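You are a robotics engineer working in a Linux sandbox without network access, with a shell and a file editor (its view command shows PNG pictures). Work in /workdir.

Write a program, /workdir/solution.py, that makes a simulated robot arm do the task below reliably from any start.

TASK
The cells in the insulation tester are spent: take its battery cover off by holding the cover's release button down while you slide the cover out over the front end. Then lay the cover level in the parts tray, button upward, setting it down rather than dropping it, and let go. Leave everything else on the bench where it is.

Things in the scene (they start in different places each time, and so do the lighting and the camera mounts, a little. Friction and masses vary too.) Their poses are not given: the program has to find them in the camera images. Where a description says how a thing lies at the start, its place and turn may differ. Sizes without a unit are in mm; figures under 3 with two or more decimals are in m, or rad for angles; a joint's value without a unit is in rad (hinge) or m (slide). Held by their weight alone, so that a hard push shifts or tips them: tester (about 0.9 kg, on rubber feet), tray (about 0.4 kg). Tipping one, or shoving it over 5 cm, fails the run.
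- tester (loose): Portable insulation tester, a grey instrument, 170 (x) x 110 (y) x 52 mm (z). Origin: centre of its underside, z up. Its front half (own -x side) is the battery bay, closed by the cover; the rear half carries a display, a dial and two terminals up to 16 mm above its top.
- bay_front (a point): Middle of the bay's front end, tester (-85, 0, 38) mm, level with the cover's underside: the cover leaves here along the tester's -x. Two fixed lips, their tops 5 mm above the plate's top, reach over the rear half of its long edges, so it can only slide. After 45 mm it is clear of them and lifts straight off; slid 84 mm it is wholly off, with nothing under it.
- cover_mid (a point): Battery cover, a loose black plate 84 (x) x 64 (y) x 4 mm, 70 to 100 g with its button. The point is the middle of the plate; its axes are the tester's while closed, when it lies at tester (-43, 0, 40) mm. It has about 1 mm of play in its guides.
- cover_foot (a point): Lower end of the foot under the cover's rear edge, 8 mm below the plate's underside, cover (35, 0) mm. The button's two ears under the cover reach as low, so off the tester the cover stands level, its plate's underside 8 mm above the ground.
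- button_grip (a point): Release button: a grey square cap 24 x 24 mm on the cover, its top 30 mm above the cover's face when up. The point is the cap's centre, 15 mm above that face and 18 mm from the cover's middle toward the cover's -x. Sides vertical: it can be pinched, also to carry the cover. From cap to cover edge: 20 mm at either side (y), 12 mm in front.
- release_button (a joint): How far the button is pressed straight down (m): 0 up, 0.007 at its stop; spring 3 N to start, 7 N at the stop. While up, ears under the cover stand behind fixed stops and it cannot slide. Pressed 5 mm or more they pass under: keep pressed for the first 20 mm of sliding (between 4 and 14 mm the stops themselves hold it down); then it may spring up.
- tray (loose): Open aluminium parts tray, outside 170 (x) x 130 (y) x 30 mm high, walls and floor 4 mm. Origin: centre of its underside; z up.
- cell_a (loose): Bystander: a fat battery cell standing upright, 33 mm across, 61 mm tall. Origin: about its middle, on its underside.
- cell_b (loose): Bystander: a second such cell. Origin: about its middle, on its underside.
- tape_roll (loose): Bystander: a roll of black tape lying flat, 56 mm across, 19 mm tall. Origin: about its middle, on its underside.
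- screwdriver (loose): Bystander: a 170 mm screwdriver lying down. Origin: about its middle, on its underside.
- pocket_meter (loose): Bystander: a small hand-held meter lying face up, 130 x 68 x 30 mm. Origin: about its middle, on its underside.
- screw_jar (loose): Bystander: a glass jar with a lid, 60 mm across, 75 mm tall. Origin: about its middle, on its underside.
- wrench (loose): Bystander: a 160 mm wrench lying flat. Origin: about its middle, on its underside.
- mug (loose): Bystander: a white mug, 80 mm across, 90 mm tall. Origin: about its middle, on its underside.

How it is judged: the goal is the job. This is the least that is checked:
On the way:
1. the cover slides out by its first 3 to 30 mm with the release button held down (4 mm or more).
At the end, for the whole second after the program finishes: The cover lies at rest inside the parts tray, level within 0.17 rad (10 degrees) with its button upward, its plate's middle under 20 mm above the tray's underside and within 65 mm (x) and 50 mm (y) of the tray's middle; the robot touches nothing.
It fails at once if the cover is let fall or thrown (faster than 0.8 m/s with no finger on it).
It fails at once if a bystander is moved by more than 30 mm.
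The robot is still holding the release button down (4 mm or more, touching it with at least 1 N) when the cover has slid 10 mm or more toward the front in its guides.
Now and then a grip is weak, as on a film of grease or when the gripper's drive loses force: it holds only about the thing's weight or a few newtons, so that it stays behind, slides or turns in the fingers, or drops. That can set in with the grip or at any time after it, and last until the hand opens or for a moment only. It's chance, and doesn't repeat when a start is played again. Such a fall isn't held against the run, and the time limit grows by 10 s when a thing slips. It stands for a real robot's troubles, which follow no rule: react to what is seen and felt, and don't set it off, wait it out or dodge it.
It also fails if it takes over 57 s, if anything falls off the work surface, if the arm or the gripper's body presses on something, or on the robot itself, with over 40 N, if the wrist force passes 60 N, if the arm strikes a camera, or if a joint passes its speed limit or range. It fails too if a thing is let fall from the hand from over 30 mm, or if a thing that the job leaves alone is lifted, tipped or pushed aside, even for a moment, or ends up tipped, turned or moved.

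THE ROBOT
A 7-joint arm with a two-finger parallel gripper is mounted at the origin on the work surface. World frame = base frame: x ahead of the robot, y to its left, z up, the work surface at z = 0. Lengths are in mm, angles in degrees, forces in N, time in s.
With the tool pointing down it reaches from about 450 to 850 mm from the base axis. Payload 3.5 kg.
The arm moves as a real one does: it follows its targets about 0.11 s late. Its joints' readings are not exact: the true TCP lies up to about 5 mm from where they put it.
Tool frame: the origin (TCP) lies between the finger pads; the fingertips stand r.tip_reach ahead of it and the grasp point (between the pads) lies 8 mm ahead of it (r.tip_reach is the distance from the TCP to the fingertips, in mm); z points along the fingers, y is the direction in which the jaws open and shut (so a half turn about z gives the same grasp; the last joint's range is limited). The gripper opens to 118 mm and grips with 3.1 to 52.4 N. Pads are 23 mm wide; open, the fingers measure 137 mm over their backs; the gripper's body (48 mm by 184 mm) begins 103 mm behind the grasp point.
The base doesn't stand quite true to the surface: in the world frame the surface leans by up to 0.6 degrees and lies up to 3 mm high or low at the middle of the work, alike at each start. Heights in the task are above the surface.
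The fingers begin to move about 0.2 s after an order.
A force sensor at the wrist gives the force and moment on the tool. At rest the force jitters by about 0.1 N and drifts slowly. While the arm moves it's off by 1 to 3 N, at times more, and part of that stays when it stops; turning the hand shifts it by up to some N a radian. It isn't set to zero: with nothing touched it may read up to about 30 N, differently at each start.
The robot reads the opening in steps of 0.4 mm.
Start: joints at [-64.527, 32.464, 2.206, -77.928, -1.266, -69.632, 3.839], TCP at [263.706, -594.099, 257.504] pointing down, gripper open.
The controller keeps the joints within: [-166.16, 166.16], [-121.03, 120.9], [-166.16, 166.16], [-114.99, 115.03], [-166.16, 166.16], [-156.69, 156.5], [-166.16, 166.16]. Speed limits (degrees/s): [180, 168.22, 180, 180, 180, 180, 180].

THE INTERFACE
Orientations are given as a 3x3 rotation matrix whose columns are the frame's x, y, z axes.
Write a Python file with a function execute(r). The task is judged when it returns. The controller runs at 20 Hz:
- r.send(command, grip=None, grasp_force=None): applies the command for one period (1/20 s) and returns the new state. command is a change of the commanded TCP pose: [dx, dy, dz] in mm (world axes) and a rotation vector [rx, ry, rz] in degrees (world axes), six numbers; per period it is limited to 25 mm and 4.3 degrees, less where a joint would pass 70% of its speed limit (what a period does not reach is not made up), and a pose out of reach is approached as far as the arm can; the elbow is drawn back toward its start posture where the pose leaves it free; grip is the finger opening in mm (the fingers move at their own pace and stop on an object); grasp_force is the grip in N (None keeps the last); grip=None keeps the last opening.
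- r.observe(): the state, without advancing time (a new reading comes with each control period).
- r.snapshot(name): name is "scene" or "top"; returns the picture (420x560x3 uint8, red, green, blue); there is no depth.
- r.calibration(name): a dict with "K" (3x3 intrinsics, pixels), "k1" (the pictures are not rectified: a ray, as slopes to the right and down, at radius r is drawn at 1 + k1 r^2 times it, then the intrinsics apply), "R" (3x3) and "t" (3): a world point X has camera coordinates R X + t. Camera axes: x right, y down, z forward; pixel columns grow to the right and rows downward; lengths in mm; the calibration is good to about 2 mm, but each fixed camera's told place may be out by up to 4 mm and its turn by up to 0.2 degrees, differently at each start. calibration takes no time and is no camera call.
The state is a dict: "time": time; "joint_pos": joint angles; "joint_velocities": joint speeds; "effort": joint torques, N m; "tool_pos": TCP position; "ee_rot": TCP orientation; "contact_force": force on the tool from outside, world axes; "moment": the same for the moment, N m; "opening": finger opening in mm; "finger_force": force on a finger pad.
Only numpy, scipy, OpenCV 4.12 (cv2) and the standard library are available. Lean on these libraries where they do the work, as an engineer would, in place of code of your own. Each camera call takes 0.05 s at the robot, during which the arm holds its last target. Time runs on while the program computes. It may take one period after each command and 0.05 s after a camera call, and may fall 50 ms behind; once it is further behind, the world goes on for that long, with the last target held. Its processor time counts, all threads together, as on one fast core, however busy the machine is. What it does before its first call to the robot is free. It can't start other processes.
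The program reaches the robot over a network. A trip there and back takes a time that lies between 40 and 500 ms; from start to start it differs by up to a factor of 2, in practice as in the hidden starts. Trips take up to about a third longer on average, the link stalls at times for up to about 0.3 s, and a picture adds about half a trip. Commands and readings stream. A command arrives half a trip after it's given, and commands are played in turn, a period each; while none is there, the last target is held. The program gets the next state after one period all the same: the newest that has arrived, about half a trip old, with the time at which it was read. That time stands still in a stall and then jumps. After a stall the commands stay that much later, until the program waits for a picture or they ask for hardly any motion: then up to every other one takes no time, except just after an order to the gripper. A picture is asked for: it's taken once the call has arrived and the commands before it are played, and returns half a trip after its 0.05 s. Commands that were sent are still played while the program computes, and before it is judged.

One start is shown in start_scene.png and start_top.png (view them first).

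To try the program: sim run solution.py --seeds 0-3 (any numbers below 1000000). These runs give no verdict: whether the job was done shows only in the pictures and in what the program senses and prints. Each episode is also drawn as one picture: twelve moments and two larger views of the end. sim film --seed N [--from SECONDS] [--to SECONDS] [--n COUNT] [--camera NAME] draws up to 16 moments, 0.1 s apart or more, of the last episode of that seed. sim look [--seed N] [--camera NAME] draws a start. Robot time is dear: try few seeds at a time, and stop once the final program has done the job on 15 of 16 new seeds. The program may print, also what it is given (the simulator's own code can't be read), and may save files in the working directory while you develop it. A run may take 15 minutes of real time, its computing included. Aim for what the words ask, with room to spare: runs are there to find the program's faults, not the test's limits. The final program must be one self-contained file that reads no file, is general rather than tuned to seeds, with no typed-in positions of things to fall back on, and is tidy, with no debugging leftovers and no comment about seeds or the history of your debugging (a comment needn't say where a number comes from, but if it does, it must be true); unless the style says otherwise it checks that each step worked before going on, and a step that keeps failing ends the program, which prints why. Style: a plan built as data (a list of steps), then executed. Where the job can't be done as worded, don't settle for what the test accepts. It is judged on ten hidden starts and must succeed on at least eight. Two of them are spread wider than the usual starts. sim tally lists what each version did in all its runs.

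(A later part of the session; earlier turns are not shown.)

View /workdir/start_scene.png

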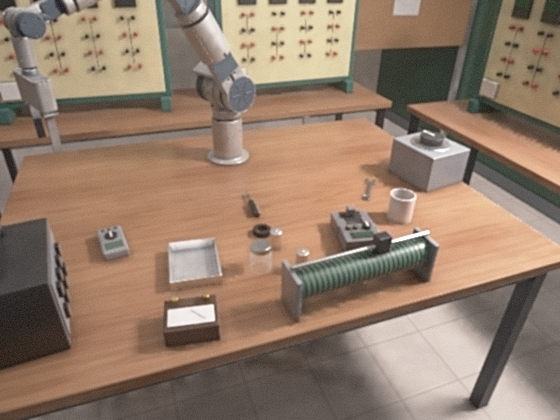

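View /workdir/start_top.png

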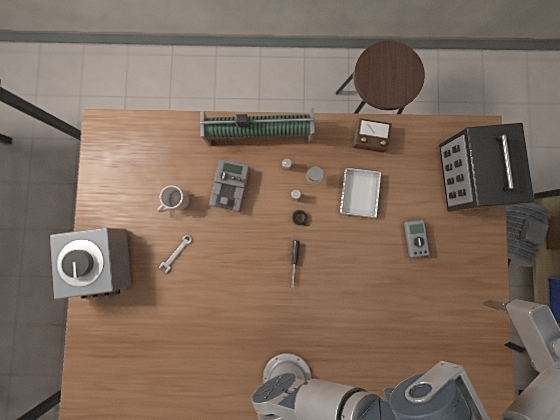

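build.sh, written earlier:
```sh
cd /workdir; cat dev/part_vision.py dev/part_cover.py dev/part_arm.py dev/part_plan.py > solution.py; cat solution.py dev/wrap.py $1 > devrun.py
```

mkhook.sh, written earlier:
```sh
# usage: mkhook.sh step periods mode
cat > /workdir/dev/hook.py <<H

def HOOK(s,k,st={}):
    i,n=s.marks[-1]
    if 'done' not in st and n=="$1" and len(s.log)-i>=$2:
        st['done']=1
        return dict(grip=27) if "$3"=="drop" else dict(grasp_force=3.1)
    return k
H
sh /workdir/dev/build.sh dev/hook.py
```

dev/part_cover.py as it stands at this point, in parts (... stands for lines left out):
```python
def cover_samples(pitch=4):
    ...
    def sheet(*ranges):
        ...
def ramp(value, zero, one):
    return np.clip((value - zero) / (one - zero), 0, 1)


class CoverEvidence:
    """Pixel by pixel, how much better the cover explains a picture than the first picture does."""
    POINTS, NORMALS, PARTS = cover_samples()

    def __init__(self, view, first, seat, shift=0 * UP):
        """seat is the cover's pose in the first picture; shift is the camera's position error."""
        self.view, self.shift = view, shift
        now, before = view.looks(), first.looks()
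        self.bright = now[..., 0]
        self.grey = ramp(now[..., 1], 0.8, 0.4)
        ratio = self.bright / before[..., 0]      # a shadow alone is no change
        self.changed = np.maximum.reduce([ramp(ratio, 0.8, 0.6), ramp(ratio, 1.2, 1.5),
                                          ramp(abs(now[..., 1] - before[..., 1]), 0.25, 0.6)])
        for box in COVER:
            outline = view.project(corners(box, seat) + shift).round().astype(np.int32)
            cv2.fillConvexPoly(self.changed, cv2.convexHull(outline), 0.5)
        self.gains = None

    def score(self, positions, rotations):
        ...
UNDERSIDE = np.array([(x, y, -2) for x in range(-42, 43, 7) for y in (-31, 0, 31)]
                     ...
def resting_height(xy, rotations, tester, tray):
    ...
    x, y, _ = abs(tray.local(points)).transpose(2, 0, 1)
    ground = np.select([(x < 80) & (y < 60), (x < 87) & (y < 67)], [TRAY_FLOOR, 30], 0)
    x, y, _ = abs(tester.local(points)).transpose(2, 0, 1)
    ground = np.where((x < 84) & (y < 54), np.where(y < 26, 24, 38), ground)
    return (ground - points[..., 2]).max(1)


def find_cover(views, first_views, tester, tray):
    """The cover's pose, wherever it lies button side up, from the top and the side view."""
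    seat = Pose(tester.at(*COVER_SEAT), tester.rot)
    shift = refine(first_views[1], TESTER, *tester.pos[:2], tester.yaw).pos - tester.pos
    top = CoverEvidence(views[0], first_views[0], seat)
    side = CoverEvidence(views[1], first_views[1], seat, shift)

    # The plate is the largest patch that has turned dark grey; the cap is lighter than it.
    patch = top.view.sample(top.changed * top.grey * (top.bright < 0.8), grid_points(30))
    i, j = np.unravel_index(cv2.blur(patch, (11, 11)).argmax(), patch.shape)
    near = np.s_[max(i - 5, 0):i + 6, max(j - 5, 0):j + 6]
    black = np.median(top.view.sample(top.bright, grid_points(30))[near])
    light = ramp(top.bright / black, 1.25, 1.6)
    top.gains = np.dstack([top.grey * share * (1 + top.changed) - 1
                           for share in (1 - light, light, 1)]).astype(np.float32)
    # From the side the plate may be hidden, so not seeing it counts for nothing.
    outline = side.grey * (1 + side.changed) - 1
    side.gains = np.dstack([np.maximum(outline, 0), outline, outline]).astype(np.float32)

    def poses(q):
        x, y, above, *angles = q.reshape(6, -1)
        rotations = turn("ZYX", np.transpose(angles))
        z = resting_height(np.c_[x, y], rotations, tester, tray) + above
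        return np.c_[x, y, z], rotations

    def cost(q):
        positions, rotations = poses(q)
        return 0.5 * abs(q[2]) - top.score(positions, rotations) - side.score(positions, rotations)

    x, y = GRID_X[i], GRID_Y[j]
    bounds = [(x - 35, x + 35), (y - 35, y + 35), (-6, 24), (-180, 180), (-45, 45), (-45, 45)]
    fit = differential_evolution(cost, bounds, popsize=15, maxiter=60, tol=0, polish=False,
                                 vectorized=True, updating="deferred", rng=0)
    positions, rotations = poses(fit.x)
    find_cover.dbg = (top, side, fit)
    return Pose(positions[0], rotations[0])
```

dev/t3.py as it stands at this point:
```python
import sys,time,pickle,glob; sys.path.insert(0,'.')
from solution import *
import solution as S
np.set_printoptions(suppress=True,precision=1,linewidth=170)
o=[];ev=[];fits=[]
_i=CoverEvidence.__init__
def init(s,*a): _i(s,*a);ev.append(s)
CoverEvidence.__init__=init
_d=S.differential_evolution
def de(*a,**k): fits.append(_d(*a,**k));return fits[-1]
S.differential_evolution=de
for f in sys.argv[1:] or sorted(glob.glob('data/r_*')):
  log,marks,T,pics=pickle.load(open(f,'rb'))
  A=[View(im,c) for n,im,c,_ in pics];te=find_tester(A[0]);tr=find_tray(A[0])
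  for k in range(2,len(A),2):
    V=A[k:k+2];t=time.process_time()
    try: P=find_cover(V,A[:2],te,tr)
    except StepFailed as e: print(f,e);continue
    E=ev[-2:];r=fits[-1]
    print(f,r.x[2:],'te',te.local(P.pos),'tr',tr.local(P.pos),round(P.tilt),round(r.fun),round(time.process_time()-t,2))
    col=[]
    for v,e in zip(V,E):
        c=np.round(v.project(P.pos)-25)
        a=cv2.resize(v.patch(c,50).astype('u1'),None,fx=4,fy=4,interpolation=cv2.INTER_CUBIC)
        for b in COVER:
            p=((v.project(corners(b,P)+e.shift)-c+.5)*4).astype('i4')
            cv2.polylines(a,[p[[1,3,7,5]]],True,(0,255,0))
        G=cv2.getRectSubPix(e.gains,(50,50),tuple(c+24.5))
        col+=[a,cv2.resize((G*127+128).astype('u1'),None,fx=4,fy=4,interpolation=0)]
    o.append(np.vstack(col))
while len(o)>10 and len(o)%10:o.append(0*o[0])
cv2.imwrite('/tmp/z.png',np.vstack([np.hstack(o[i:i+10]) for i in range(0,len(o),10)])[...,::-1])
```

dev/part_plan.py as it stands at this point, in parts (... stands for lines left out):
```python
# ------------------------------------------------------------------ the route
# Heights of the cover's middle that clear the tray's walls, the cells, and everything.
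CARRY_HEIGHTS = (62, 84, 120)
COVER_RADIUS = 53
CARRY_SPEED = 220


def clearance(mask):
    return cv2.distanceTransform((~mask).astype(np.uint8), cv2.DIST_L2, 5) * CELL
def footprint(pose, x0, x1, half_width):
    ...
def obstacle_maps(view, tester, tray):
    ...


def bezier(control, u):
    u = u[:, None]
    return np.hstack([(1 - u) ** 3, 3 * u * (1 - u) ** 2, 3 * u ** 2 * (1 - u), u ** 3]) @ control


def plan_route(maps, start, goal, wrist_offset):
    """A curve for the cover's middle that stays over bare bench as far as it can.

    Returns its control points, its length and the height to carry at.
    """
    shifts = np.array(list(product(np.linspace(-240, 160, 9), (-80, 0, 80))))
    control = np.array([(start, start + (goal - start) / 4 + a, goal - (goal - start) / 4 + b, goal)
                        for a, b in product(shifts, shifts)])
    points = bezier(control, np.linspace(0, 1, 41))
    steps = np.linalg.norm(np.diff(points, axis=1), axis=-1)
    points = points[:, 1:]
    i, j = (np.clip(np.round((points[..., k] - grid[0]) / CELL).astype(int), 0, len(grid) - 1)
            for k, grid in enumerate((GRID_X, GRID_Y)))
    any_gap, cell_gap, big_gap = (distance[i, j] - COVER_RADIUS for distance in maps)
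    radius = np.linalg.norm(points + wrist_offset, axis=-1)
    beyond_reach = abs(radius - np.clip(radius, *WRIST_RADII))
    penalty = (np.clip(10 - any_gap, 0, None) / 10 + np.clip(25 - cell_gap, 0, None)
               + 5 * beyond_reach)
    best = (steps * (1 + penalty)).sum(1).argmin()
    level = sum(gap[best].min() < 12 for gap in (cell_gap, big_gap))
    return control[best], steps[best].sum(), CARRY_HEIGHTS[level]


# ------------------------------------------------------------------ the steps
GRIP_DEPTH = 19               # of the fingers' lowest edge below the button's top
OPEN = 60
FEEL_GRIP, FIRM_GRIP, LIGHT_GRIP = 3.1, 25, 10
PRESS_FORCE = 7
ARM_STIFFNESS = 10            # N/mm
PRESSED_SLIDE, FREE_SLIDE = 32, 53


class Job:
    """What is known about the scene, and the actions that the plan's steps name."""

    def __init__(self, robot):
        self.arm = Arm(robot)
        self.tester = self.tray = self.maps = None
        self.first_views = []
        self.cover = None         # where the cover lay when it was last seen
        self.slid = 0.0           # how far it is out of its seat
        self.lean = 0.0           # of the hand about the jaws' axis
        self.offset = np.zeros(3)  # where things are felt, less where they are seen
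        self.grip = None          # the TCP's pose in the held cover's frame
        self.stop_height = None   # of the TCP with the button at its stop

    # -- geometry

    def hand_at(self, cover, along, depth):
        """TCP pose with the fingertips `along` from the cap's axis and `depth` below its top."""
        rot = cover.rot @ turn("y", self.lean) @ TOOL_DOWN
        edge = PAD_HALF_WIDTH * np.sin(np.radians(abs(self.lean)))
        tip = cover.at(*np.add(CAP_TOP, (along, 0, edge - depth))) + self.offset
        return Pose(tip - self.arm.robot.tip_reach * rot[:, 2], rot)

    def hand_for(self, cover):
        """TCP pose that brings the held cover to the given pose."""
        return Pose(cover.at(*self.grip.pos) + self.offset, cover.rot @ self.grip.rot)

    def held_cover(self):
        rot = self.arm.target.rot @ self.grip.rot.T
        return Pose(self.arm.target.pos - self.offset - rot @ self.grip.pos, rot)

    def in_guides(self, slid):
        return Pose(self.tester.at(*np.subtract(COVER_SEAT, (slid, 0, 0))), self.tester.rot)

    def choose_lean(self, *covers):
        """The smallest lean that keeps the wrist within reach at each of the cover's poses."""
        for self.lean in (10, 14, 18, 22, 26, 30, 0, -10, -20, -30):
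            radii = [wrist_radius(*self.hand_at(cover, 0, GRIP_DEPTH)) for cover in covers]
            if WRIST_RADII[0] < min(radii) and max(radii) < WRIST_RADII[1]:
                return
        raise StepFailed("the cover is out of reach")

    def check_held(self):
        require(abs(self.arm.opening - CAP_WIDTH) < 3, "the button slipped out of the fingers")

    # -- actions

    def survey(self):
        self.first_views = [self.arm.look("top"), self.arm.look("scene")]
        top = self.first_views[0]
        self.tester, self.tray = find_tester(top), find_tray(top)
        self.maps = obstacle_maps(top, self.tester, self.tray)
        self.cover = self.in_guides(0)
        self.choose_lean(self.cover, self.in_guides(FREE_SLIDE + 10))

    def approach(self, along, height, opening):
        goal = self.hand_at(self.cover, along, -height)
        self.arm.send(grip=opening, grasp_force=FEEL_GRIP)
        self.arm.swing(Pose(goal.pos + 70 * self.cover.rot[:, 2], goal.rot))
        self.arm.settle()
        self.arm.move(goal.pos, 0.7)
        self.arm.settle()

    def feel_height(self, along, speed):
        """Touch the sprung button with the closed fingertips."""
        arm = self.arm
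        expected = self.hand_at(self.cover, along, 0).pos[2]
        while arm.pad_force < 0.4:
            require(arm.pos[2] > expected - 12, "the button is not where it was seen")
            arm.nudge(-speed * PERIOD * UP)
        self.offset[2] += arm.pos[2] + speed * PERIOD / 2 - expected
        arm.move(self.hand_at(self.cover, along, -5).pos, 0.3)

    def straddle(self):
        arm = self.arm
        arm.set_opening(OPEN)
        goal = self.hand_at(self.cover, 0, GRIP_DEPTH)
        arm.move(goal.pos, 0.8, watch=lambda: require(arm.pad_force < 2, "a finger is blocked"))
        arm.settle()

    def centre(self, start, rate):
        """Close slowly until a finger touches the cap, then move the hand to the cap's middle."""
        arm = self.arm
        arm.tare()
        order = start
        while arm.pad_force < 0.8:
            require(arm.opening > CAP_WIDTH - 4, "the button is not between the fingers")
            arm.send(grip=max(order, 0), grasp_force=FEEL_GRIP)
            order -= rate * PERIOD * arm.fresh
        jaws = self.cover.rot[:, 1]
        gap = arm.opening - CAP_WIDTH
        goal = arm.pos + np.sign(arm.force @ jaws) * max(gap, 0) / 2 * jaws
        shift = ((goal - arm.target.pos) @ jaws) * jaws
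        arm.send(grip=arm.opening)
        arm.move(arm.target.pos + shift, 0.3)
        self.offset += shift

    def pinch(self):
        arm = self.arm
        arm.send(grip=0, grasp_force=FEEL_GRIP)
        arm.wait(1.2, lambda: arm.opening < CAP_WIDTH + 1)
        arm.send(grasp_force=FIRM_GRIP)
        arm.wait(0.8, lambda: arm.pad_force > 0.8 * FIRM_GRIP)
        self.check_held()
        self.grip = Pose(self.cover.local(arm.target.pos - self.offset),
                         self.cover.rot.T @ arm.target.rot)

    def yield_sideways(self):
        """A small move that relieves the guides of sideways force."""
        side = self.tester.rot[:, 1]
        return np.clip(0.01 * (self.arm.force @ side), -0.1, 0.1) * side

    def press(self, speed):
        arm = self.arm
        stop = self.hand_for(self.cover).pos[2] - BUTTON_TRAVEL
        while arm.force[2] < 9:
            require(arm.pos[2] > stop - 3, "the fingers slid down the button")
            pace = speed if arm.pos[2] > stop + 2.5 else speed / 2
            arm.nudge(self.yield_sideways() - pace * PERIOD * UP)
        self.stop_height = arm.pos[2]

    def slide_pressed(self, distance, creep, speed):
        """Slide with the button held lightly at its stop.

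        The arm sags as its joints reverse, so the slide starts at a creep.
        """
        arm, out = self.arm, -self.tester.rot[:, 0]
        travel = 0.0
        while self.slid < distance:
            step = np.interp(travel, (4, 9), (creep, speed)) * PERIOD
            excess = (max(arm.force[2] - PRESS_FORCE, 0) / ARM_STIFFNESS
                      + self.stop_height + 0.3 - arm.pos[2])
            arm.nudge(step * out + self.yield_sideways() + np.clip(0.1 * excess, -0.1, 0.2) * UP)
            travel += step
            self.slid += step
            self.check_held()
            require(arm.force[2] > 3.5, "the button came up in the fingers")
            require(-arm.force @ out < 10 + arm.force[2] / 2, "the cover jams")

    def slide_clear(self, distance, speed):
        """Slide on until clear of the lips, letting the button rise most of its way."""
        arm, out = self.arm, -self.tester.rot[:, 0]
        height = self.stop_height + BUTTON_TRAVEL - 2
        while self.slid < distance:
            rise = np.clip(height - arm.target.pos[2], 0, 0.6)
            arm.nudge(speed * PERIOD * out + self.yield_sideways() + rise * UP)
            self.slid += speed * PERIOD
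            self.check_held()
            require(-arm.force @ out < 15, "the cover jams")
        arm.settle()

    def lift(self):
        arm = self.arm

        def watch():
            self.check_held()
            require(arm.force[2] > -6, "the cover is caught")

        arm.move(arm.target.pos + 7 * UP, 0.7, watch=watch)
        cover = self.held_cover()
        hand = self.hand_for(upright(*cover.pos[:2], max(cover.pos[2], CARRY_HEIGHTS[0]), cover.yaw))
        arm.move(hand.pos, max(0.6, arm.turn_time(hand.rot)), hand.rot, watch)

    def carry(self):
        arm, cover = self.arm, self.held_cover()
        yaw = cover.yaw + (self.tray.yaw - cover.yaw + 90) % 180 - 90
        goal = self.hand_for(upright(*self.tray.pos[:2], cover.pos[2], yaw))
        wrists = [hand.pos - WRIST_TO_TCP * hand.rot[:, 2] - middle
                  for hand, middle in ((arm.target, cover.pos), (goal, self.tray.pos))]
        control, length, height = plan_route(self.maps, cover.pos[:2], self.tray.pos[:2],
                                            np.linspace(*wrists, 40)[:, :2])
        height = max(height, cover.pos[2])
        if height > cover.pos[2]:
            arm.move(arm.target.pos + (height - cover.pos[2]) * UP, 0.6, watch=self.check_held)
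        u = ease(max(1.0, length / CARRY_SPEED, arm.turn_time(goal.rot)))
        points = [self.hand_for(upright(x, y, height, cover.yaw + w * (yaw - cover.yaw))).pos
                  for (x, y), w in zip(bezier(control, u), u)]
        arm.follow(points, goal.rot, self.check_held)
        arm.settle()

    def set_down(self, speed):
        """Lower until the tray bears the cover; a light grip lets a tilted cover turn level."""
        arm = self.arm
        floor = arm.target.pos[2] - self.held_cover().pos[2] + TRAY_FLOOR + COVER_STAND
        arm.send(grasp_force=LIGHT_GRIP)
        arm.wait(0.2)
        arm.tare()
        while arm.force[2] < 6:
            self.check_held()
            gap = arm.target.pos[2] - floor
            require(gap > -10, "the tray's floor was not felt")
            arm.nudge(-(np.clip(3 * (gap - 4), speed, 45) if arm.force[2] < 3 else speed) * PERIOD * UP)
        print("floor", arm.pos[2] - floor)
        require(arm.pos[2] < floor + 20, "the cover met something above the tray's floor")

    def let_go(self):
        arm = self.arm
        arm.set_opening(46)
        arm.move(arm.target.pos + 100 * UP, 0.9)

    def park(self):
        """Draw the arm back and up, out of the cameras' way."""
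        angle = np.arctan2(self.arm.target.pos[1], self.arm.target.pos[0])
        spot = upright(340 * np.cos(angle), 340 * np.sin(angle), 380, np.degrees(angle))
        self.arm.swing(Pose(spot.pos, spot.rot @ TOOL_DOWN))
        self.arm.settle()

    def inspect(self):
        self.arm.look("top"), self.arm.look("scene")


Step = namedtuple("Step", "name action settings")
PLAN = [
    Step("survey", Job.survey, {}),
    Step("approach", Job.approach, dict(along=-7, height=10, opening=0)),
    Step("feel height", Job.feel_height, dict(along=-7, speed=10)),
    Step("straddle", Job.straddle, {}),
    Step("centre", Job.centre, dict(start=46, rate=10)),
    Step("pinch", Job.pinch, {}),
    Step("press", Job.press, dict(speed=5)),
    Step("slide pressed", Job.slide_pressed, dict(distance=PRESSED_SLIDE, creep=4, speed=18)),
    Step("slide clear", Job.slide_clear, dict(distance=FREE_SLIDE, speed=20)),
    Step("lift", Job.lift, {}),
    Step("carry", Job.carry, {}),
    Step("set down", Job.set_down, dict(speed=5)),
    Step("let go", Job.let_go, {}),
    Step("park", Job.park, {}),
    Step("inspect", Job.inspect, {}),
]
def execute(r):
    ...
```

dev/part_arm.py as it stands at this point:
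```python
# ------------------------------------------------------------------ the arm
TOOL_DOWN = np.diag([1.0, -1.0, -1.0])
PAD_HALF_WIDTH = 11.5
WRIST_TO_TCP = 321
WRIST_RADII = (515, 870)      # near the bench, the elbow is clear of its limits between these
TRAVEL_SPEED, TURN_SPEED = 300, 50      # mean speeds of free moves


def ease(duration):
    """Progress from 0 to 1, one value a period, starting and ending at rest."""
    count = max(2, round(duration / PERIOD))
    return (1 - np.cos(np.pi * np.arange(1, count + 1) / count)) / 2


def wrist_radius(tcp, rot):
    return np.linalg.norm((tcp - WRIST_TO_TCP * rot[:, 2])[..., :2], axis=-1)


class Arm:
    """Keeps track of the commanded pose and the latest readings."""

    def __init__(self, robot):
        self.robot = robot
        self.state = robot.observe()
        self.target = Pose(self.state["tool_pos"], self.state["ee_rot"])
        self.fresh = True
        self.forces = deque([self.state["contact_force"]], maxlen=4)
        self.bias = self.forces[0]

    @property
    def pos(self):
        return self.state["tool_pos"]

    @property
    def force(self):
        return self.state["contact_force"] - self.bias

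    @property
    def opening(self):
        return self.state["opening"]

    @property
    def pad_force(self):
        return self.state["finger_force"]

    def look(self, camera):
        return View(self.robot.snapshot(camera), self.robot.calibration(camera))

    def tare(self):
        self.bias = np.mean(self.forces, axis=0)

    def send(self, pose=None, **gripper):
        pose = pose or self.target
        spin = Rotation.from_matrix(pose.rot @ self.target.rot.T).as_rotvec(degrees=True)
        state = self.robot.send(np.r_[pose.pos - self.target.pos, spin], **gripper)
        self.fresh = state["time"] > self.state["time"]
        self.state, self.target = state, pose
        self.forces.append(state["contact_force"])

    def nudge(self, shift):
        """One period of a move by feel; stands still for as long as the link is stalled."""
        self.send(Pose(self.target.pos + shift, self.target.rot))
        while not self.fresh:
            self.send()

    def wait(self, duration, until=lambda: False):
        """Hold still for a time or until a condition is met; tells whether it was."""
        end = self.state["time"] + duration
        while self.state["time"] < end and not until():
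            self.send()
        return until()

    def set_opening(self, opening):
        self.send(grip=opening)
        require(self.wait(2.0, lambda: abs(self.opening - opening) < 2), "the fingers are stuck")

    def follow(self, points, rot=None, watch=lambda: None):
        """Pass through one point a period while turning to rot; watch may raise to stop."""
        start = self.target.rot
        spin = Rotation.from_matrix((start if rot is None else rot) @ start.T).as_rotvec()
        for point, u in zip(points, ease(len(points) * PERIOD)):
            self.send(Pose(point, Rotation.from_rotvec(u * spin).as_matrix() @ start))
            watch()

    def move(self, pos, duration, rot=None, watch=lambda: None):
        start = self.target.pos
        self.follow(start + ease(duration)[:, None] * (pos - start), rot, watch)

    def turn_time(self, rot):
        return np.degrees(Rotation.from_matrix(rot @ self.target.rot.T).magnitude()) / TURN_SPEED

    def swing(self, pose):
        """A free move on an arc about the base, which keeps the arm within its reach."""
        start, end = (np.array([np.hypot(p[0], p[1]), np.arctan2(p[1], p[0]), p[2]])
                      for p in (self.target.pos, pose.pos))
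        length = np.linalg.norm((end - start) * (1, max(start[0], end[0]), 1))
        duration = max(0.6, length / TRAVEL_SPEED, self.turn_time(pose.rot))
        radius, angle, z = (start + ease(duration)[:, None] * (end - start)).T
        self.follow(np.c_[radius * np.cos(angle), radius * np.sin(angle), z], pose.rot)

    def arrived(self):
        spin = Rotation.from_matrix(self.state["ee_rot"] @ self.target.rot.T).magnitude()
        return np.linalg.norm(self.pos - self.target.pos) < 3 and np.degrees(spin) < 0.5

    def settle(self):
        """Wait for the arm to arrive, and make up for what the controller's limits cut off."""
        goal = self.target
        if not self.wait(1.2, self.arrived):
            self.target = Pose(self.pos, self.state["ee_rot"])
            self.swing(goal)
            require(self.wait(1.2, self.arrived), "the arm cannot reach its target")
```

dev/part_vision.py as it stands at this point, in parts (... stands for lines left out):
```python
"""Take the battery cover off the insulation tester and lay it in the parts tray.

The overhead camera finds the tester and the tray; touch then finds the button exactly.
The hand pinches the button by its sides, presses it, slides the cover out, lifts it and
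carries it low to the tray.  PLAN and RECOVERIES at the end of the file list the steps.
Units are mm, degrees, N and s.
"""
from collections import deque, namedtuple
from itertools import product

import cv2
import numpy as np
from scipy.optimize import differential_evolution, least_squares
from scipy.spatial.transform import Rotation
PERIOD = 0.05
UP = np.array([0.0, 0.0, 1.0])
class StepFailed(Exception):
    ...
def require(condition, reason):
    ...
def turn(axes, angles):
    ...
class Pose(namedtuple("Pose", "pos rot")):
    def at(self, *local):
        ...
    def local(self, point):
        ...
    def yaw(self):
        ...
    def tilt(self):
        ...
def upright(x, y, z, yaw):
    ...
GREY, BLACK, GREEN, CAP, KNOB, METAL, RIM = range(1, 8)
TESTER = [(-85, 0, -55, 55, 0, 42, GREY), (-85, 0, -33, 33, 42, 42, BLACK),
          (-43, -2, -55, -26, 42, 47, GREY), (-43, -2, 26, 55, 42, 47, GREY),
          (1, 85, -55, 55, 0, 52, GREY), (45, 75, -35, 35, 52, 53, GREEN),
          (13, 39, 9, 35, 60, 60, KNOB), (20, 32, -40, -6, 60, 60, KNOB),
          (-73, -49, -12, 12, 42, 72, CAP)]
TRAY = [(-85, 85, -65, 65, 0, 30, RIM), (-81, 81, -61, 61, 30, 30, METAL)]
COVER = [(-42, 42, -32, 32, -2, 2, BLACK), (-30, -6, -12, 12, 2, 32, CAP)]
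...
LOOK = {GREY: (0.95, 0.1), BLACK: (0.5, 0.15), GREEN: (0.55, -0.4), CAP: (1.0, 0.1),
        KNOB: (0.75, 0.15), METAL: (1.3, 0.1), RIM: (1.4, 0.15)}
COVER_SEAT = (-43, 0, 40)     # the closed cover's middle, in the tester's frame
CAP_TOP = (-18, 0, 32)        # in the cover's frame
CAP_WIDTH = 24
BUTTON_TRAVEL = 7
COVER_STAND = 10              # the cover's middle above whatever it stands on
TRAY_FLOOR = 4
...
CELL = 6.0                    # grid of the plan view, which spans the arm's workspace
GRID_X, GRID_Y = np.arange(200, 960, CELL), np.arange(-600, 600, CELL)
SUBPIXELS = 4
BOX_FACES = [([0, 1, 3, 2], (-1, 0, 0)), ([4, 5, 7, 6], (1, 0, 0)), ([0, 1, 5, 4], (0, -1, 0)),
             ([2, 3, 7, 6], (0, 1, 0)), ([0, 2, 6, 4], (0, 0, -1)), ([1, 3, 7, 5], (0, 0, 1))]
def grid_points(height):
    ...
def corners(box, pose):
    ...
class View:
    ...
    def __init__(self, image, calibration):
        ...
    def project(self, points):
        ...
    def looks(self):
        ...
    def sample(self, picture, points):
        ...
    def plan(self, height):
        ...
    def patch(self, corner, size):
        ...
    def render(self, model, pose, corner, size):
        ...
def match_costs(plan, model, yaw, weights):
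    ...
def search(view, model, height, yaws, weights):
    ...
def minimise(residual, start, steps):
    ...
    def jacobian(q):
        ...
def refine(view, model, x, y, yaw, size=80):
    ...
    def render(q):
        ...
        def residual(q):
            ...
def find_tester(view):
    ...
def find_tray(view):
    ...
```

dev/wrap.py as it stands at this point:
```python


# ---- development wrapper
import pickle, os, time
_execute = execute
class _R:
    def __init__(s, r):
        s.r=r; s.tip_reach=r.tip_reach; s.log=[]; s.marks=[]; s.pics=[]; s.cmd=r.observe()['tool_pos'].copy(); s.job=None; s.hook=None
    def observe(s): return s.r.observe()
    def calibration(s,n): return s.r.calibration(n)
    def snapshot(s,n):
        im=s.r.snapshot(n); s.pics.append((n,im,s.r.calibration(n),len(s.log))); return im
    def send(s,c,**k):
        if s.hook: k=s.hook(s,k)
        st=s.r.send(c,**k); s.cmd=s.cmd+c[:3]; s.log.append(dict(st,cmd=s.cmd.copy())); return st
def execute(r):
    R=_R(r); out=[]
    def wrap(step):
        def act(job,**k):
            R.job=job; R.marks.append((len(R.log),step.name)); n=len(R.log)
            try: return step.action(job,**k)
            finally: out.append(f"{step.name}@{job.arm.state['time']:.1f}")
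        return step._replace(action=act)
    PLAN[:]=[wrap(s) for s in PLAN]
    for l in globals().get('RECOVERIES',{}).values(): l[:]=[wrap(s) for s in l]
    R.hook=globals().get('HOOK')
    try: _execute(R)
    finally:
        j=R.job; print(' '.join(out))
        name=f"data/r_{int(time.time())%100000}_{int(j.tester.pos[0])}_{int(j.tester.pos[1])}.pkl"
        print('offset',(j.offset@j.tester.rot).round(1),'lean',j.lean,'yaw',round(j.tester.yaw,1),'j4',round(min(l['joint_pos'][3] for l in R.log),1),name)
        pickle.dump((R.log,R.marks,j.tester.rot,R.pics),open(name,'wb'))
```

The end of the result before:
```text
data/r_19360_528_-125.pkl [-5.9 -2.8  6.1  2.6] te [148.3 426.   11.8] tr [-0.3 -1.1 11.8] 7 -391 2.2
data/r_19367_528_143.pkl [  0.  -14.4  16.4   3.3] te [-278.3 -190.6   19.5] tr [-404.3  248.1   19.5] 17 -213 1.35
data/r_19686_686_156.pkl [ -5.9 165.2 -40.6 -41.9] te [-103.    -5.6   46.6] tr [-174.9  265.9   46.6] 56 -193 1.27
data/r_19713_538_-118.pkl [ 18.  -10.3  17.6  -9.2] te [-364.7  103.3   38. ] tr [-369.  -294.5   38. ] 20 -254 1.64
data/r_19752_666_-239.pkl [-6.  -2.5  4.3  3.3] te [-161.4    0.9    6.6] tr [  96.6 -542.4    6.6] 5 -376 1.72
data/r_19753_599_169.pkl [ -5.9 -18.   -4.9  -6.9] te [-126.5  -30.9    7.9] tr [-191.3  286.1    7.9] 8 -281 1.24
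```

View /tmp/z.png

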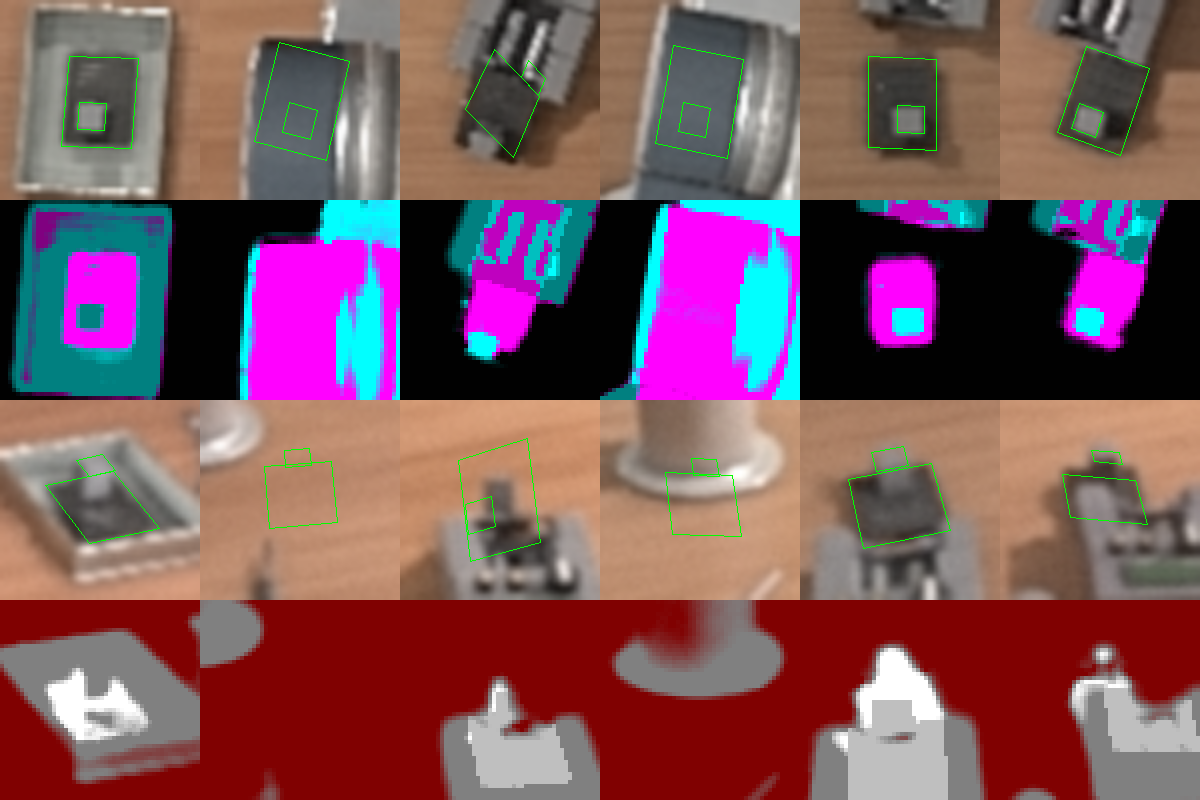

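```bash
cd /workdir; python3 - <<'E'
p='dev/part_cover.py';s=open(p).read()
s=s.replace('''    def __init__(self, view, first, seat, shift=0 * UP):
        """seat is the cover's pose in the first picture; shift is the camera's position error."""''','''    def __init__(self, view, first, shift=0 * UP):
        """shift is this camera's position error against the overhead camera."""''')
a=s.index('        for box in COVER:');b=s.index('        self.gains = None')
s=s[:a]+s[b:]
s=s.replace("def find_cover(views, first_views, tester, tray):","def find_cover(views, first_views, tester, tray, last_yaw):")
s=s.replace("    seat = Pose(tester.at(*COVER_SEAT), tester.rot)\n","").replace(", seat)",")").replace(", seat, shift",", shift")
s=s.replace('''    # The plate is the largest''','''    # An unchanged pixel over the bay is no evidence against the cover, which lay there at first.
    bay = top.view.project(corners((-85, 0, -32, 32, 42, 42), tester)).round().astype(np.int32)
    floor = cv2.fillConvexPoly(np.zeros_like(top.changed), cv2.convexHull(bay), 0.3)
    top.changed = np.maximum(top.changed, floor)

    # The plate is the largest''')
s=s.replace("    i, j = np.unravel_index(cv2.blur","    patch[np.linalg.norm(grid_points(0), axis=-1) < PARK_RADIUS + 30] = 0\n    i, j = np.unravel_index(cv2.blur")
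s=s.replace("        return 0.5 * abs(q[2]) - top.score(positions, rotations) - side.score(positions, rotations)","        unlikely = 1.5 * abs(q[2]) + 0.8 * np.hypot(q[4], q[5])\n        return unlikely - top.score(positions, rotations) - side.score(positions, rotations)")
s=s.replace("(-6, 24), (-180, 180), (-45","(-4, 24),\n              (last_yaw - 90, last_yaw + 90), (-45").replace("    find_cover.dbg = (top, side, fit)\n","")
s="PARK_RADIUS, PARK_HEIGHT = 320, 390      # of the TCP while the cameras look for the cover\n\n\n"+s
open(p,'w').write(s)
E
sh dev/build.sh; sed -i 's/A\[:2\],te,tr)/A[:2],te,tr,te.yaw)/' dev/t3.py; OMP_NUM_THREADS=1 python3 dev/t3.py
```

View /tmp/z.png

```text
data/r_19360_528_-125.pkl [-3.6 -3.2  4.1  1.3] te [148.9 425.3  12.9] tr [ 0.5 -1.5 12.9] 4 -381 1.46
data/r_19367_528_143.pkl [-4.  10.4  1.9  3.5] te [ 194.  -187.1   11.1] tr [-4.9 -3.9 11.1] 4 -459 1.42
data/r_19686_686_156.pkl [ -2.6 -20.5 -34.8  -1.1] te [-108.5   -1.5   23.5] tr [-180.5  269.8   23.5] 35 -166 1.51
data/r_19713_538_-118.pkl [-2.1  4.5 -9.2  0.1] te [-101.3   -1.2   34.6] tr [ -85.9 -307.1   34.6] 9 -281 1.77
data/r_19752_666_-239.pkl [-3.  -2.2  1.   3.6] te [-160.7    1.2    7.9] tr [  97.1 -541.9    7.9] 4 -377 1.44
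data/r_19753_599_169.pkl [ -1.9 -19.9  -4.2  -0.6] te [-126.4  -29.7    9.6] tr [-191.1  287.3    9.6] 4 -267 1.46
```

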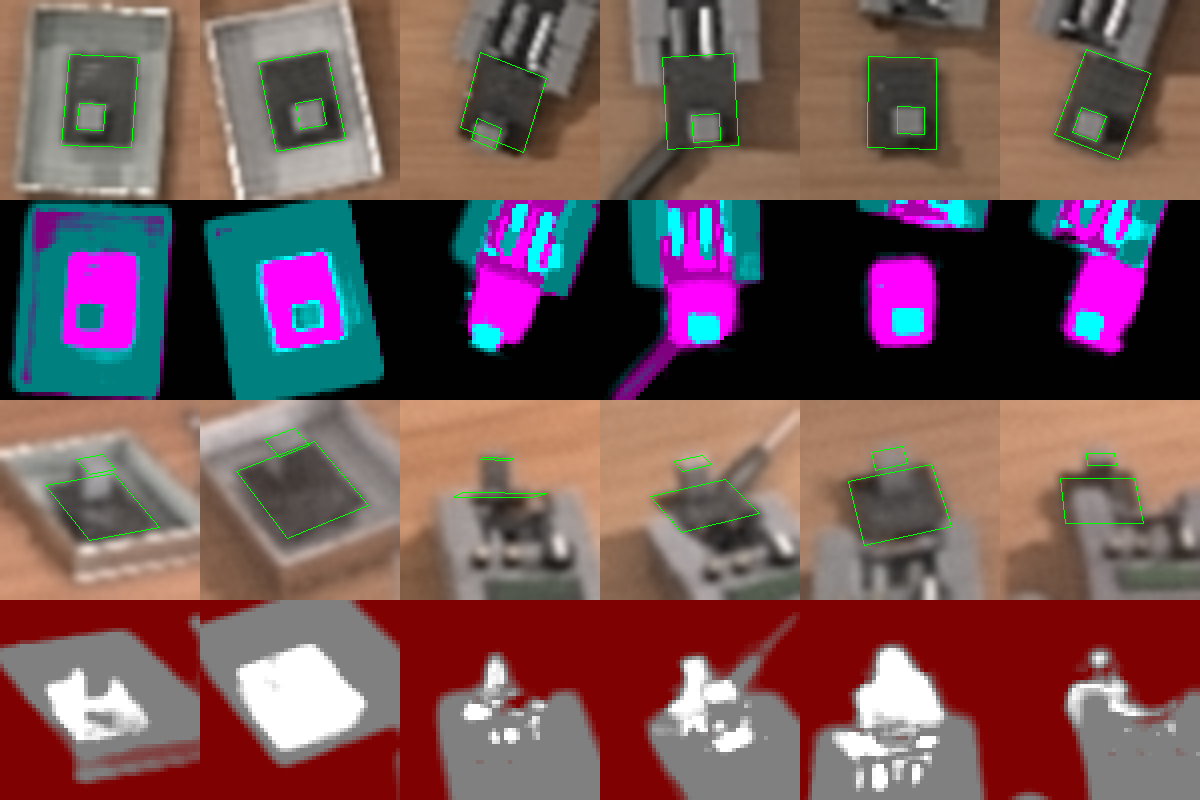

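```bash
cd /workdir; python3 - <<'E'
p='dev/part_plan.py';s=open(p).read()
s=s[:s.index('# ------------------------------------------------------------------ the steps')]
s=s.replace("(62, 84, 120)","(70, 86, 120)")
s=s.replace("    radius = np.linalg.norm(points + wrist_offset, axis=-1)\n    beyond_reach = abs(radius - np.clip(radius, *WRIST_RADII))\n","")
s=s.replace("5 * beyond_reach)","5 * beyond_reach(points + wrist_offset))")
s+='''# ------------------------------------------------------------------ the actions
GRIP_DEPTH = 19               # of the fingers' lowest edge below the button's top
FEEL_GRIP, LIGHT_GRIP, FIRM_GRIP = 3.1, 10, 25
PRESS_FORCE = 11              # above the spring's 7 N, so that the button stays at its stop
ARM_STIFFNESS = 10            # N/mm
ARM_SAG = 1.8                 # when the arm changes from pressing down to pulling inward
PRESSED_SLIDE, FREE_SLIDE = 32, 54
PREFERRED_LEAN, MAX_CARRY_LEAN = 12, 30


class Job:
    """What is known about the scene, and the actions that the plan's steps name."""

    def __init__(self, robot):
        self.arm = Arm(robot)
        self.tester = self.tray = self.maps = self.first_views = None
        self.cover = None            # where the cover was last seen or let go
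        self.slid = 0.0              # how far it is out of its seat
        self.offset = np.zeros(3)    # where things are felt, less where they are seen
        self.quarter = 0             # the hand's turn about the cap's axis
        self.lean = 0                # and about the jaws' axis
        self.grip = None             # the TCP's pose in the held cover's frame
        self.droop = 0.0             # how far a cover held aslant hangs below a level one
        self.stop_height = None      # of the TCP with the button at its stop

    # Geometry

    def hand_at(self, cover, depth=GRIP_DEPTH, along=0):
        """TCP pose with the pads beside the cap, their lowest edge `depth` below its top."""
        frame = Pose(cover.at(*CAP_TOP) + self.offset, cover.rot @ turn("z", self.quarter))
        rot = frame.rot @ turn("y", self.lean) @ TOOL_DOWN
        sine = np.sin(np.radians(self.lean))
        tip = frame.at(along - 6 * sine, 0, PAD_HALF_WIDTH * abs(sine) - depth)
        return Pose(tip - self.arm.robot.tip_reach * rot[:, 2], rot)

    def hand_for(self, cover):
        """TCP pose that brings the held cover to the given pose."""
        return Pose(cover.at(*self.grip.pos) + self.offset, cover.rot @ self.grip.rot)

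    def held_cover(self):
        rot = self.arm.target.rot @ self.grip.rot.T
        return Pose(self.arm.target.pos - self.offset - rot @ self.grip.pos, rot)

    def in_guides(self, slid):
        return Pose(self.tester.at(*np.subtract(COVER_SEAT, (slid, 0, 0))), self.tester.rot)

    def choose_grasp(self, covers, quarters):
        """Turn and lean the hand so that it can reach the cap at each of the cover's poses.

        Near the base the elbow's limit is met unless the wrist leans outward.
        """
        azimuth = np.degrees(np.arctan2(covers[0].pos[1], covers[0].pos[0]))
        preferred = turn("ZY", (azimuth, PREFERRED_LEAN)) @ TOOL_DOWN
        options = []
        for self.quarter, self.lean in product(quarters, range(-60, 61, 2)):
            hands = [self.hand_at(cover) for cover in covers]
            if not any(beyond_reach(wrist(hand)) for hand in hands):
                off = Rotation.from_matrix(preferred.T @ hands[0].rot).as_rotvec(degrees=True)
                cost = np.hypot(*off[:2]) + 0.2 * abs(off[2]) + max(abs(self.lean) - 30, 0) / 2
                options.append((cost, self.quarter, self.lean))
        require(options, "the cover is out of reach")
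        _, self.quarter, self.lean = min(options)

    def expect_in_guides(self, slid):
        self.slid, self.cover = slid, self.in_guides(slid)
        self.choose_grasp([self.cover, self.in_guides(FREE_SLIDE + 5)], [0])

    def give_way(self, *directions):
        """A small move that relieves the cover of forces along the given directions."""
        return sum(np.clip(0.01 * (self.arm.force @ d), -0.1, 0.1) * d for d in directions)

    def check_held(self):
        require(abs(self.arm.opening - CAP_WIDTH) < 4, "the button slipped out of the fingers")

    def check_firm(self):
        self.check_held()
        require(self.arm.pad_force > FIRM_GRIP / 2, "the grip is weak")

    # Looking

    def survey(self):
        self.first_views = self.arm.look()
        top = self.first_views[0]
        self.tester, self.tray = find_tester(top), find_tray(top)
        self.maps = obstacle_maps(top, self.tester, self.tray)
        self.expect_in_guides(0.0)

    def park(self):
        """Draw the arm back and up, out of the cameras' way."""
        x, y, _ = self.arm.target.pos
        rot = turn("z", np.degrees(np.arctan2(y, x)))
        self.arm.swing(Pose(rot @ (PARK_RADIUS, 0, PARK_HEIGHT), rot @ TOOL_DOWN))

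    def inspect(self):
        """Find the cover, and name the routine that takes it on from there, if any."""
        cover = find_cover(self.arm.look(), self.first_views, self.tester, self.tray,
                           self.cover.yaw)
        x, y, z = self.tray.local(cover.pos)
        if abs(x) < 55 and abs(y) < 38 and z < 20 and cover.tilt < 10:
            self.cover = cover
            return None
        x, y, _ = self.tester.local(cover.at(*CAP_TOP)) - COVER_SEAT - CAP_TOP
        if -8 < -x < 50 and abs(y) < 8 and cover.pos[2] > 30 and cover.tilt < 14:
            self.expect_in_guides(max(-x, 0))
            return "still in the guides"
        self.cover = cover
        self.choose_grasp([cover], range(0, 360, 90))
        return "lying loose"

    # Taking hold

    def approach(self, opening, height, **place):
        arm, goal = self.arm, self.hand_at(self.cover, **place)
        arm.send(grip=opening, grasp_force=FEEL_GRIP)
        arm.swing(Pose(goal.pos + 90 * UP, goal.rot))
        arm.settle()
        arm.move(goal.pos + height * UP, 0.7)
        arm.settle()

    def feel_height(self, along, speed):
        """Touch the sprung button from above with the closed fingertips."""
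        arm = self.arm
        expected = self.hand_at(self.cover, 0, along).pos[2]
        while arm.pad_force < 0.4:
            require(arm.pos[2] > expected - 12, "the button is not where it was seen")
            arm.nudge(-speed * PERIOD * UP)
        self.offset[2] += arm.pos[2] + speed * PERIOD / 2 - expected
        arm.move(self.hand_at(self.cover, -5, along).pos, 0.3)

    def straddle(self, opening, duration):
        arm = self.arm
        arm.set_opening(opening)
        arm.move(self.hand_at(self.cover).pos, duration,
                 watch=lambda: require(arm.pad_force < 2, "a finger is blocked"))
        arm.settle()

    def centre(self, start, rate):
        """Close slowly until a finger touches the cap, then move the hand to the cap's middle."""
        arm = self.arm
        arm.tare()
        order = start
        while arm.pad_force < 0.8:
            require(arm.opening > CAP_WIDTH - 4 and order > 0, "the button is not felt")
            arm.send(grip=order, grasp_force=FEEL_GRIP)
            order -= rate * PERIOD * arm.fresh
        jaws = arm.target.rot[:, 1]
        error = np.sign(arm.force @ jaws) * max(arm.opening - CAP_WIDTH, 0) / 2
        shift = ((arm.pos - arm.target.pos) @ jaws + error) * jaws
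        arm.send(grip=arm.opening)
        arm.move(arm.target.pos + shift, 0.3)
        self.offset += shift

    def pinch(self):
        arm = self.arm
        arm.send(grip=0, grasp_force=FEEL_GRIP)
        arm.wait(1.0, lambda: arm.opening < CAP_WIDTH + 1)
        arm.send(grasp_force=FIRM_GRIP)
        arm.wait(1.0, lambda: arm.pad_force > 0.8 * FIRM_GRIP)
        self.check_firm()
        # The hand cannot carry at a steep lean: the excess is left to the cover as a slant.
        excess = self.lean - np.clip(self.lean, -MAX_CARRY_LEAN, MAX_CARRY_LEAN)
        slant = Rotation.from_rotvec(-excess * arm.target.rot[:, 1], degrees=True).as_matrix()
        cap = self.cover.at(*CAP_TOP)
        carried = Pose(cap + slant @ (self.cover.pos - cap), slant @ self.cover.rot)
        self.droop = 60 * abs(np.sin(np.radians(excess)))
        self.grip = Pose(carried.local(arm.target.pos - self.offset),
                         carried.rot.T @ arm.target.rot)

    # Sliding the cover out

    def press(self, speed):
        """Push the pinched button down until its stop is felt."""
        arm = self.arm
        expected = self.hand_for(self.cover).pos[2] - BUTTON_TRAVEL
        self.stop_height = expected + 2
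        if self.slid >= PRESSED_SLIDE:
            return
        while arm.force[2] < PRESS_FORCE - 2:
            self.check_firm()
            require(arm.pos[2] > expected - 2.5, "the fingers slid down the button")
            pace = speed if arm.pos[2] > expected + 2.5 else speed / 2
            arm.nudge(self.give_way(*self.tester.rot.T[:2]) - pace * PERIOD * UP)
        self.stop_height = arm.pos[2]
        self.grip.pos[2] += self.stop_height - expected

    def slide_pressed(self, creep, speed):
        """Slide with the button held at its stop, at a creep while the arm's sag sets in."""
        arm, (back, side, _) = self.arm, self.tester.rot.T
        travel = 0.0
        while self.slid < PRESSED_SLIDE:
            step = np.interp(travel, (4, 9), (creep, speed)) * PERIOD
            too_low = (arm.force[2] - PRESS_FORCE) / ARM_STIFFNESS + self.stop_height - arm.pos[2]
            rise = step if travel < ARM_SAG else np.clip(0.1 * too_low, -0.1, 0.2)
            arm.nudge(-step * back + self.give_way(side) + rise * UP)
            travel += step
            self.slid += step
            self.check_firm()
            require(arm.mean_force[2] > 4 and arm.pos[2] > self.stop_height - 2,
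                    "the button came up in the fingers")
            require(arm.force @ back < 7 + arm.force[2] / 2, "the cover jams")

    def slide_clear(self, speed):
        """Slide on until clear of the lips, letting the button rise most of its way."""
        arm, (back, side, _) = self.arm, self.tester.rot.T
        height = self.stop_height + BUTTON_TRAVEL - 2
        while self.slid < FREE_SLIDE:
            rise = np.clip(height - arm.target.pos[2], 0, 0.5)
            arm.nudge(-speed * PERIOD * back + self.give_way(side) + rise * UP)
            self.slid += speed * PERIOD
            self.check_held()
            require(arm.force @ back < 12, "the cover jams")
        arm.wait(0.6, arm.arrived)

    # Taking it to the tray

    def lift(self):
        arm = self.arm

        def watch():
            self.check_held()
            require(arm.mean_force[2] > -5, "the cover is caught")

        arm.move(arm.target.pos + 7 * UP, 0.7, watch=watch)
        x, y, z = self.held_cover().pos
        height = max(z, CARRY_HEIGHTS[0] + self.droop)
        arm.move(arm.target.pos + (height - z) * UP, 0.7, watch=self.check_held)
        level = self.hand_for(upright(x, y, height, self.held_cover().yaw))
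        arm.move(level.pos, arm.turn_time(level.rot), level.rot, self.check_held)

    def carry(self):
        arm, cover = self.arm, self.held_cover()

        def over_tray(yaw):
            return self.hand_for(upright(*self.tray.pos[:2], cover.pos[2], yaw))

        def cost(yaw):
            crosswise = abs(np.sin(np.radians(yaw - self.tray.yaw)))
            return abs(yaw - cover.yaw) + 40 * crosswise + 10 * beyond_reach(wrist(over_tray(yaw)))

        nearest = cover.yaw + (self.tray.yaw - cover.yaw + 45) % 90 - 45
        yaw = min(nearest + np.array([-90, 0, 90]), key=cost)
        goal, ends = over_tray(yaw), np.array([cover.pos[:2], self.tray.pos[:2]])
        control, length, height = plan_route(self.maps, *ends, [wrist(arm.target), wrist(goal)] - ends)
        height = max(height + self.droop, cover.pos[2])
        if height > cover.pos[2] + 1:
            arm.move(arm.target.pos + (height - cover.pos[2]) * UP, 0.6, watch=self.check_held)
        u = ease(max(1.0, length / CARRY_SPEED, arm.turn_time(goal.rot)))
        points = [self.hand_for(upright(x, y, height, cover.yaw + w * (yaw - cover.yaw))).pos
                  for (x, y), w in zip(bezier(control, u), u)]
        arm.follow(points, goal.rot, self.check_held)
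        self.cover = self.held_cover()

    def steady(self):
        self.arm.settle()

    def set_down(self, speed):
        """Lower until the tray bears the cover; the light grip lets a slanting cover turn level."""
        arm = self.arm
        floor = arm.target.pos[2] - self.held_cover().pos[2] + TRAY_FLOOR + COVER_STAND
        arm.send(grasp_force=LIGHT_GRIP)
        arm.wait(0.2)
        arm.tare()
        while arm.force[2] < (5 if arm.pos[2] < floor + 7 else 14):
            self.check_held()
            gap = arm.target.pos[2] - floor
            require(gap > -11, "the tray's floor was not felt")
            pace = np.clip(3 * (gap - 4), speed, 45 if arm.force[2] < 3 else 2 * speed)
            arm.nudge(-pace * PERIOD * UP)

    def let_go(self, opening):
        arm = self.arm
        arm.set_opening(max(opening, arm.opening))
        arm.move(arm.target.pos + max(160 - arm.target.pos[2], 0) * UP, 0.9)


# ------------------------------------------------------------------ the plan
# When a step's check fails, the routine named by on_failure replaces the steps still to come.
# An action may also return the name of a routine to go on with.
Step = namedtuple("Step", "name action settings on_failure", defaults=({}, "look again"))

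TAKE_OUT = [
    Step("pinch", Job.pinch, on_failure="grip again"),
    Step("press", Job.press, dict(speed=5), on_failure="grip again"),
    Step("slide pressed", Job.slide_pressed, dict(creep=4, speed=18)),
    Step("slide clear", Job.slide_clear, dict(speed=20)),
]
WITHDRAW = [
    Step("let go", Job.let_go, dict(opening=44)),
    Step("park", Job.park),
    Step("inspect", Job.inspect),
]
LAY_DOWN = [
    Step("steady", Job.steady, on_failure="steady again"),
    Step("set down", Job.set_down, dict(speed=5)),
    *WITHDRAW,
]
DELIVER = [Step("lift", Job.lift), Step("carry", Job.carry), *LAY_DOWN]
RETURN_TO_CAP = [
    Step("approach", Job.approach, dict(opening=46, height=32)),
    Step("straddle", Job.straddle, dict(opening=46, duration=1.4)),
    Step("centre", Job.centre, dict(start=42, rate=15)),
]
PLAN = [
    Step("survey", Job.survey, on_failure="start again"),
    Step("approach", Job.approach, dict(opening=0, height=10, depth=0, along=-5)),
    Step("feel height", Job.feel_height, dict(along=-5, speed=10)),
    Step("straddle", Job.straddle, dict(opening=60, duration=0.8)),
    Step("centre", Job.centre, dict(start=46, rate=10)),
    *TAKE_OUT,
    *DELIVER,
]
ROUTINES = {
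    "start again": PLAN,
    "look again": WITHDRAW,
    "steady again": LAY_DOWN,
    "grip again": [Step("straddle", Job.straddle, dict(opening=46, duration=0.5)),
                   Step("centre", Job.centre, dict(start=34, rate=15)), *TAKE_OUT, *DELIVER],
    "still in the guides": [*RETURN_TO_CAP, *TAKE_OUT, *DELIVER],
    "lying loose": [*RETURN_TO_CAP, Step("pinch", Job.pinch), *DELIVER],
}
MAX_SETBACKS = 3              # of any one step


def execute(r):
    cv2.setNumThreads(1)
    job = Job(r)
    steps, setbacks = deque(PLAN), Counter()
    while steps:
        step = steps.popleft()
        try:
            routine = step.action(job, **step.settings)
            reason = f"the cover is {routine}"
        except StepFailed as failure:
            routine, reason = step.on_failure, failure
        if routine:
            setbacks[step.name] += 1
            if setbacks[step.name] > MAX_SETBACKS:
                print(f"Giving up: '{step.name}' keeps failing: {reason}.")
                return
            print(f"{job.arm.state['time']:.1f} s, {step.name}: {reason}.")
            steps = deque(ROUTINES[routine])
    x, y, _ = job.tray.local(job.cover.pos)
    print(f"Done: the cover is seen level in the tray, ({x:.0f}, {y:.0f}) mm from its middle.")
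'''
s=s.replace("def plan_route(maps, start, goal, wrist_offset):","def plan_route(maps, start, goal, wrist_offsets):")
s=s.replace("    Returns its control","    wrist_offsets say where the wrist is from the cover at the start and at the goal.\n    Returns the curve's control").replace("beyond_reach(points + wrist_offset))","beyond_reach(points + np.linspace(*wrist_offsets, points.shape[1])))")
open(p,'w').write(s)

p='dev/part_arm.py';s=open(p).read()
a=s.index('def wrist_radius');b=s.index('class Arm')
s=s[:a]+'''def wrist(hand):
    """The point of the bench under the wrist."""
    return hand.at(0, 0, -WRIST_TO_TCP)[:2]


def beyond_reach(wrists):
    radius = np.linalg.norm(wrists, axis=-1)
    return abs(radius - np.clip(radius, *WRIST_RADII))


'''+s[b:]
s=s.replace('''    def look(self, camera):
        return View(self.robot.snapshot(camera), self.robot.calibration(camera))''','''    def look(self):
        return [View(self.robot.snapshot(camera), self.robot.calibration(camera))
                for camera in ("top", "scene")]''')
s=s.replace('''    @property
    def opening''','''    @property
    def mean_force(self):
        return np.mean(self.forces, axis=0) - self.bias

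    @property
    def opening''')
open(p,'w').write(s)
p='dev/part_vision.py';s=open(p).read()
s=s.replace("import deque","import Counter, deque").replace("PLAN and RECOVERIES","PLAN and ROUTINES");open(p,'w').write(s)
p='dev/part_cover.py';s=open(p).read()
s=s.replace("    positions, rotations = poses(fit.x)\n",'    require(fit.fun < -50, "the cover is not to be seen button upward")\n    positions, rotations = poses(fit.x)\n');open(p,'w').write(s)
p='dev/wrap.py';s=open(p).read()
s=s.replace("for l in globals().get('RECOVERIES',{}).values(): l[:]=[wrap(s) for s in l]","for k in ROUTINES:\n        if k!='start again': ROUTINES[k]=[wrap(s) for s in ROUTINES[k]]");open(p,'w').write(s)
E
sh dev/mkhook.sh lift 1 drop; sim run devrun.py --seeds 2; sh dev/mkhook.sh "slide pressed" 24 drop; sim run devrun.py --seeds 6; sh dev/mkhook.sh carry 30 drop; sim run devrun.py --seeds 7
```

```text
seed 2: ran (53.58 s, 2.95 s of it while the program computed)
  peaks (forces smoothed over 0.04 s; joint_speed as a share of its limit): {'wrist_N': 21.29, 'joint_speed': 0.44}
  printed:
    27.0 s, set down: the tray's floor was not felt.
    29.7 s, inspect: the cover is lying loose.
    48.4 s, set down: the tray's floor was not felt.
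    Done: the cover is seen level in the tray, (0, -3) mm from its middle.
    survey@0.0 approach@5.2 feel height@6.6 straddle@8.1 centre@11.0 pinch@11.3 press@13.5 slide pressed@16.4 slide clear@17.7 lift@19.2 carry@21.4 steady@21.8 set down@27.0 let go@28.4 park@29.7 inspect@29.7 approach@34.6 straddle@36.1 centre@38.0 pinch@38.5 lift@40.4 carry@42.5 steady@42.9 set down@48.4 let go@49.9 park@51.2 inspect@51.2
    offset [-0.1 -1.5  1. ] lean 40 yaw -18.8 j4 -109.3 data/r_20251_686_156.pkl
seed 2 drawn, picture: /workdir/pics/film_10_2.png
1 run
seed 6: ran (28.53 s, 3.34 s of it while the program computed)
  peaks (forces smoothed over 0.04 s; joint_speed as a share of its limit): {'wrist_N': 25.86, 'joint_speed': 0.36}
  printed:
    15.4 s, slide pressed: the grip is weak.
    17.9 s, inspect: the cover is not to be seen button upward.
    20.6 s, inspect: the cover is not to be seen button upward.
    23.4 s, inspect: the cover is not to be seen button upward.
    Giving up: 'inspect' keeps failing: the cover is not to be seen button upward.
    survey@0.0 approach@5.7 feel height@7.2 straddle@8.8 centre@11.0 pinch@11.6 press@13.8 slide pressed@15.4 let go@16.8 park@17.9 inspect@17.9 let go@20.0 park@20.6 inspect@20.6 let go@22.8 park@23.4 inspect@23.4 let go@25.5 park@26.1 inspect@26.1
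    offset [-0.   3.8  1.7] lean 10 yaw -5.4 j4 -109.5 data/r_20343_561_267.pkl
seed 6 drawn, picture: /workdir/pics/film_11_6.png
1 run
seed 7: ran (49.45 s, 2.07 s of it while the program computed)
  peaks (forces smoothed over 0.04 s; joint_speed as a share of its limit): {'wrist_N': 29.64, 'joint_speed': 0.55}
  printed:
    26.0 s, set down: the tray's floor was not felt.
    28.8 s, inspect: the cover is lying loose.
    Done: the cover is seen level in the tray, (-0, -4) mm from its middle.
    survey@0.0 approach@4.0 feel height@5.8 straddle@7.3 centre@9.7 pinch@10.2 press@12.5 slide pressed@15.5 slide clear@16.7 lift@18.2 carry@20.6 steady@20.9 set down@26.0 let go@27.3 park@28.8 inspect@28.8 approach@32.3 straddle@33.7 centre@35.5 pinch@36.7 lift@38.5 carry@39.5 steady@39.9 set down@44.0 let go@45.5 park@47.0 inspect@47.0
    offset [ 0.4  1.7 -1.5] lean 32 yaw -12.3 j4 -109.3 data/r_20475_576_-213.pkl
seed 7 drawn, picture: /workdir/pics/film_12_7.png
1 run
```

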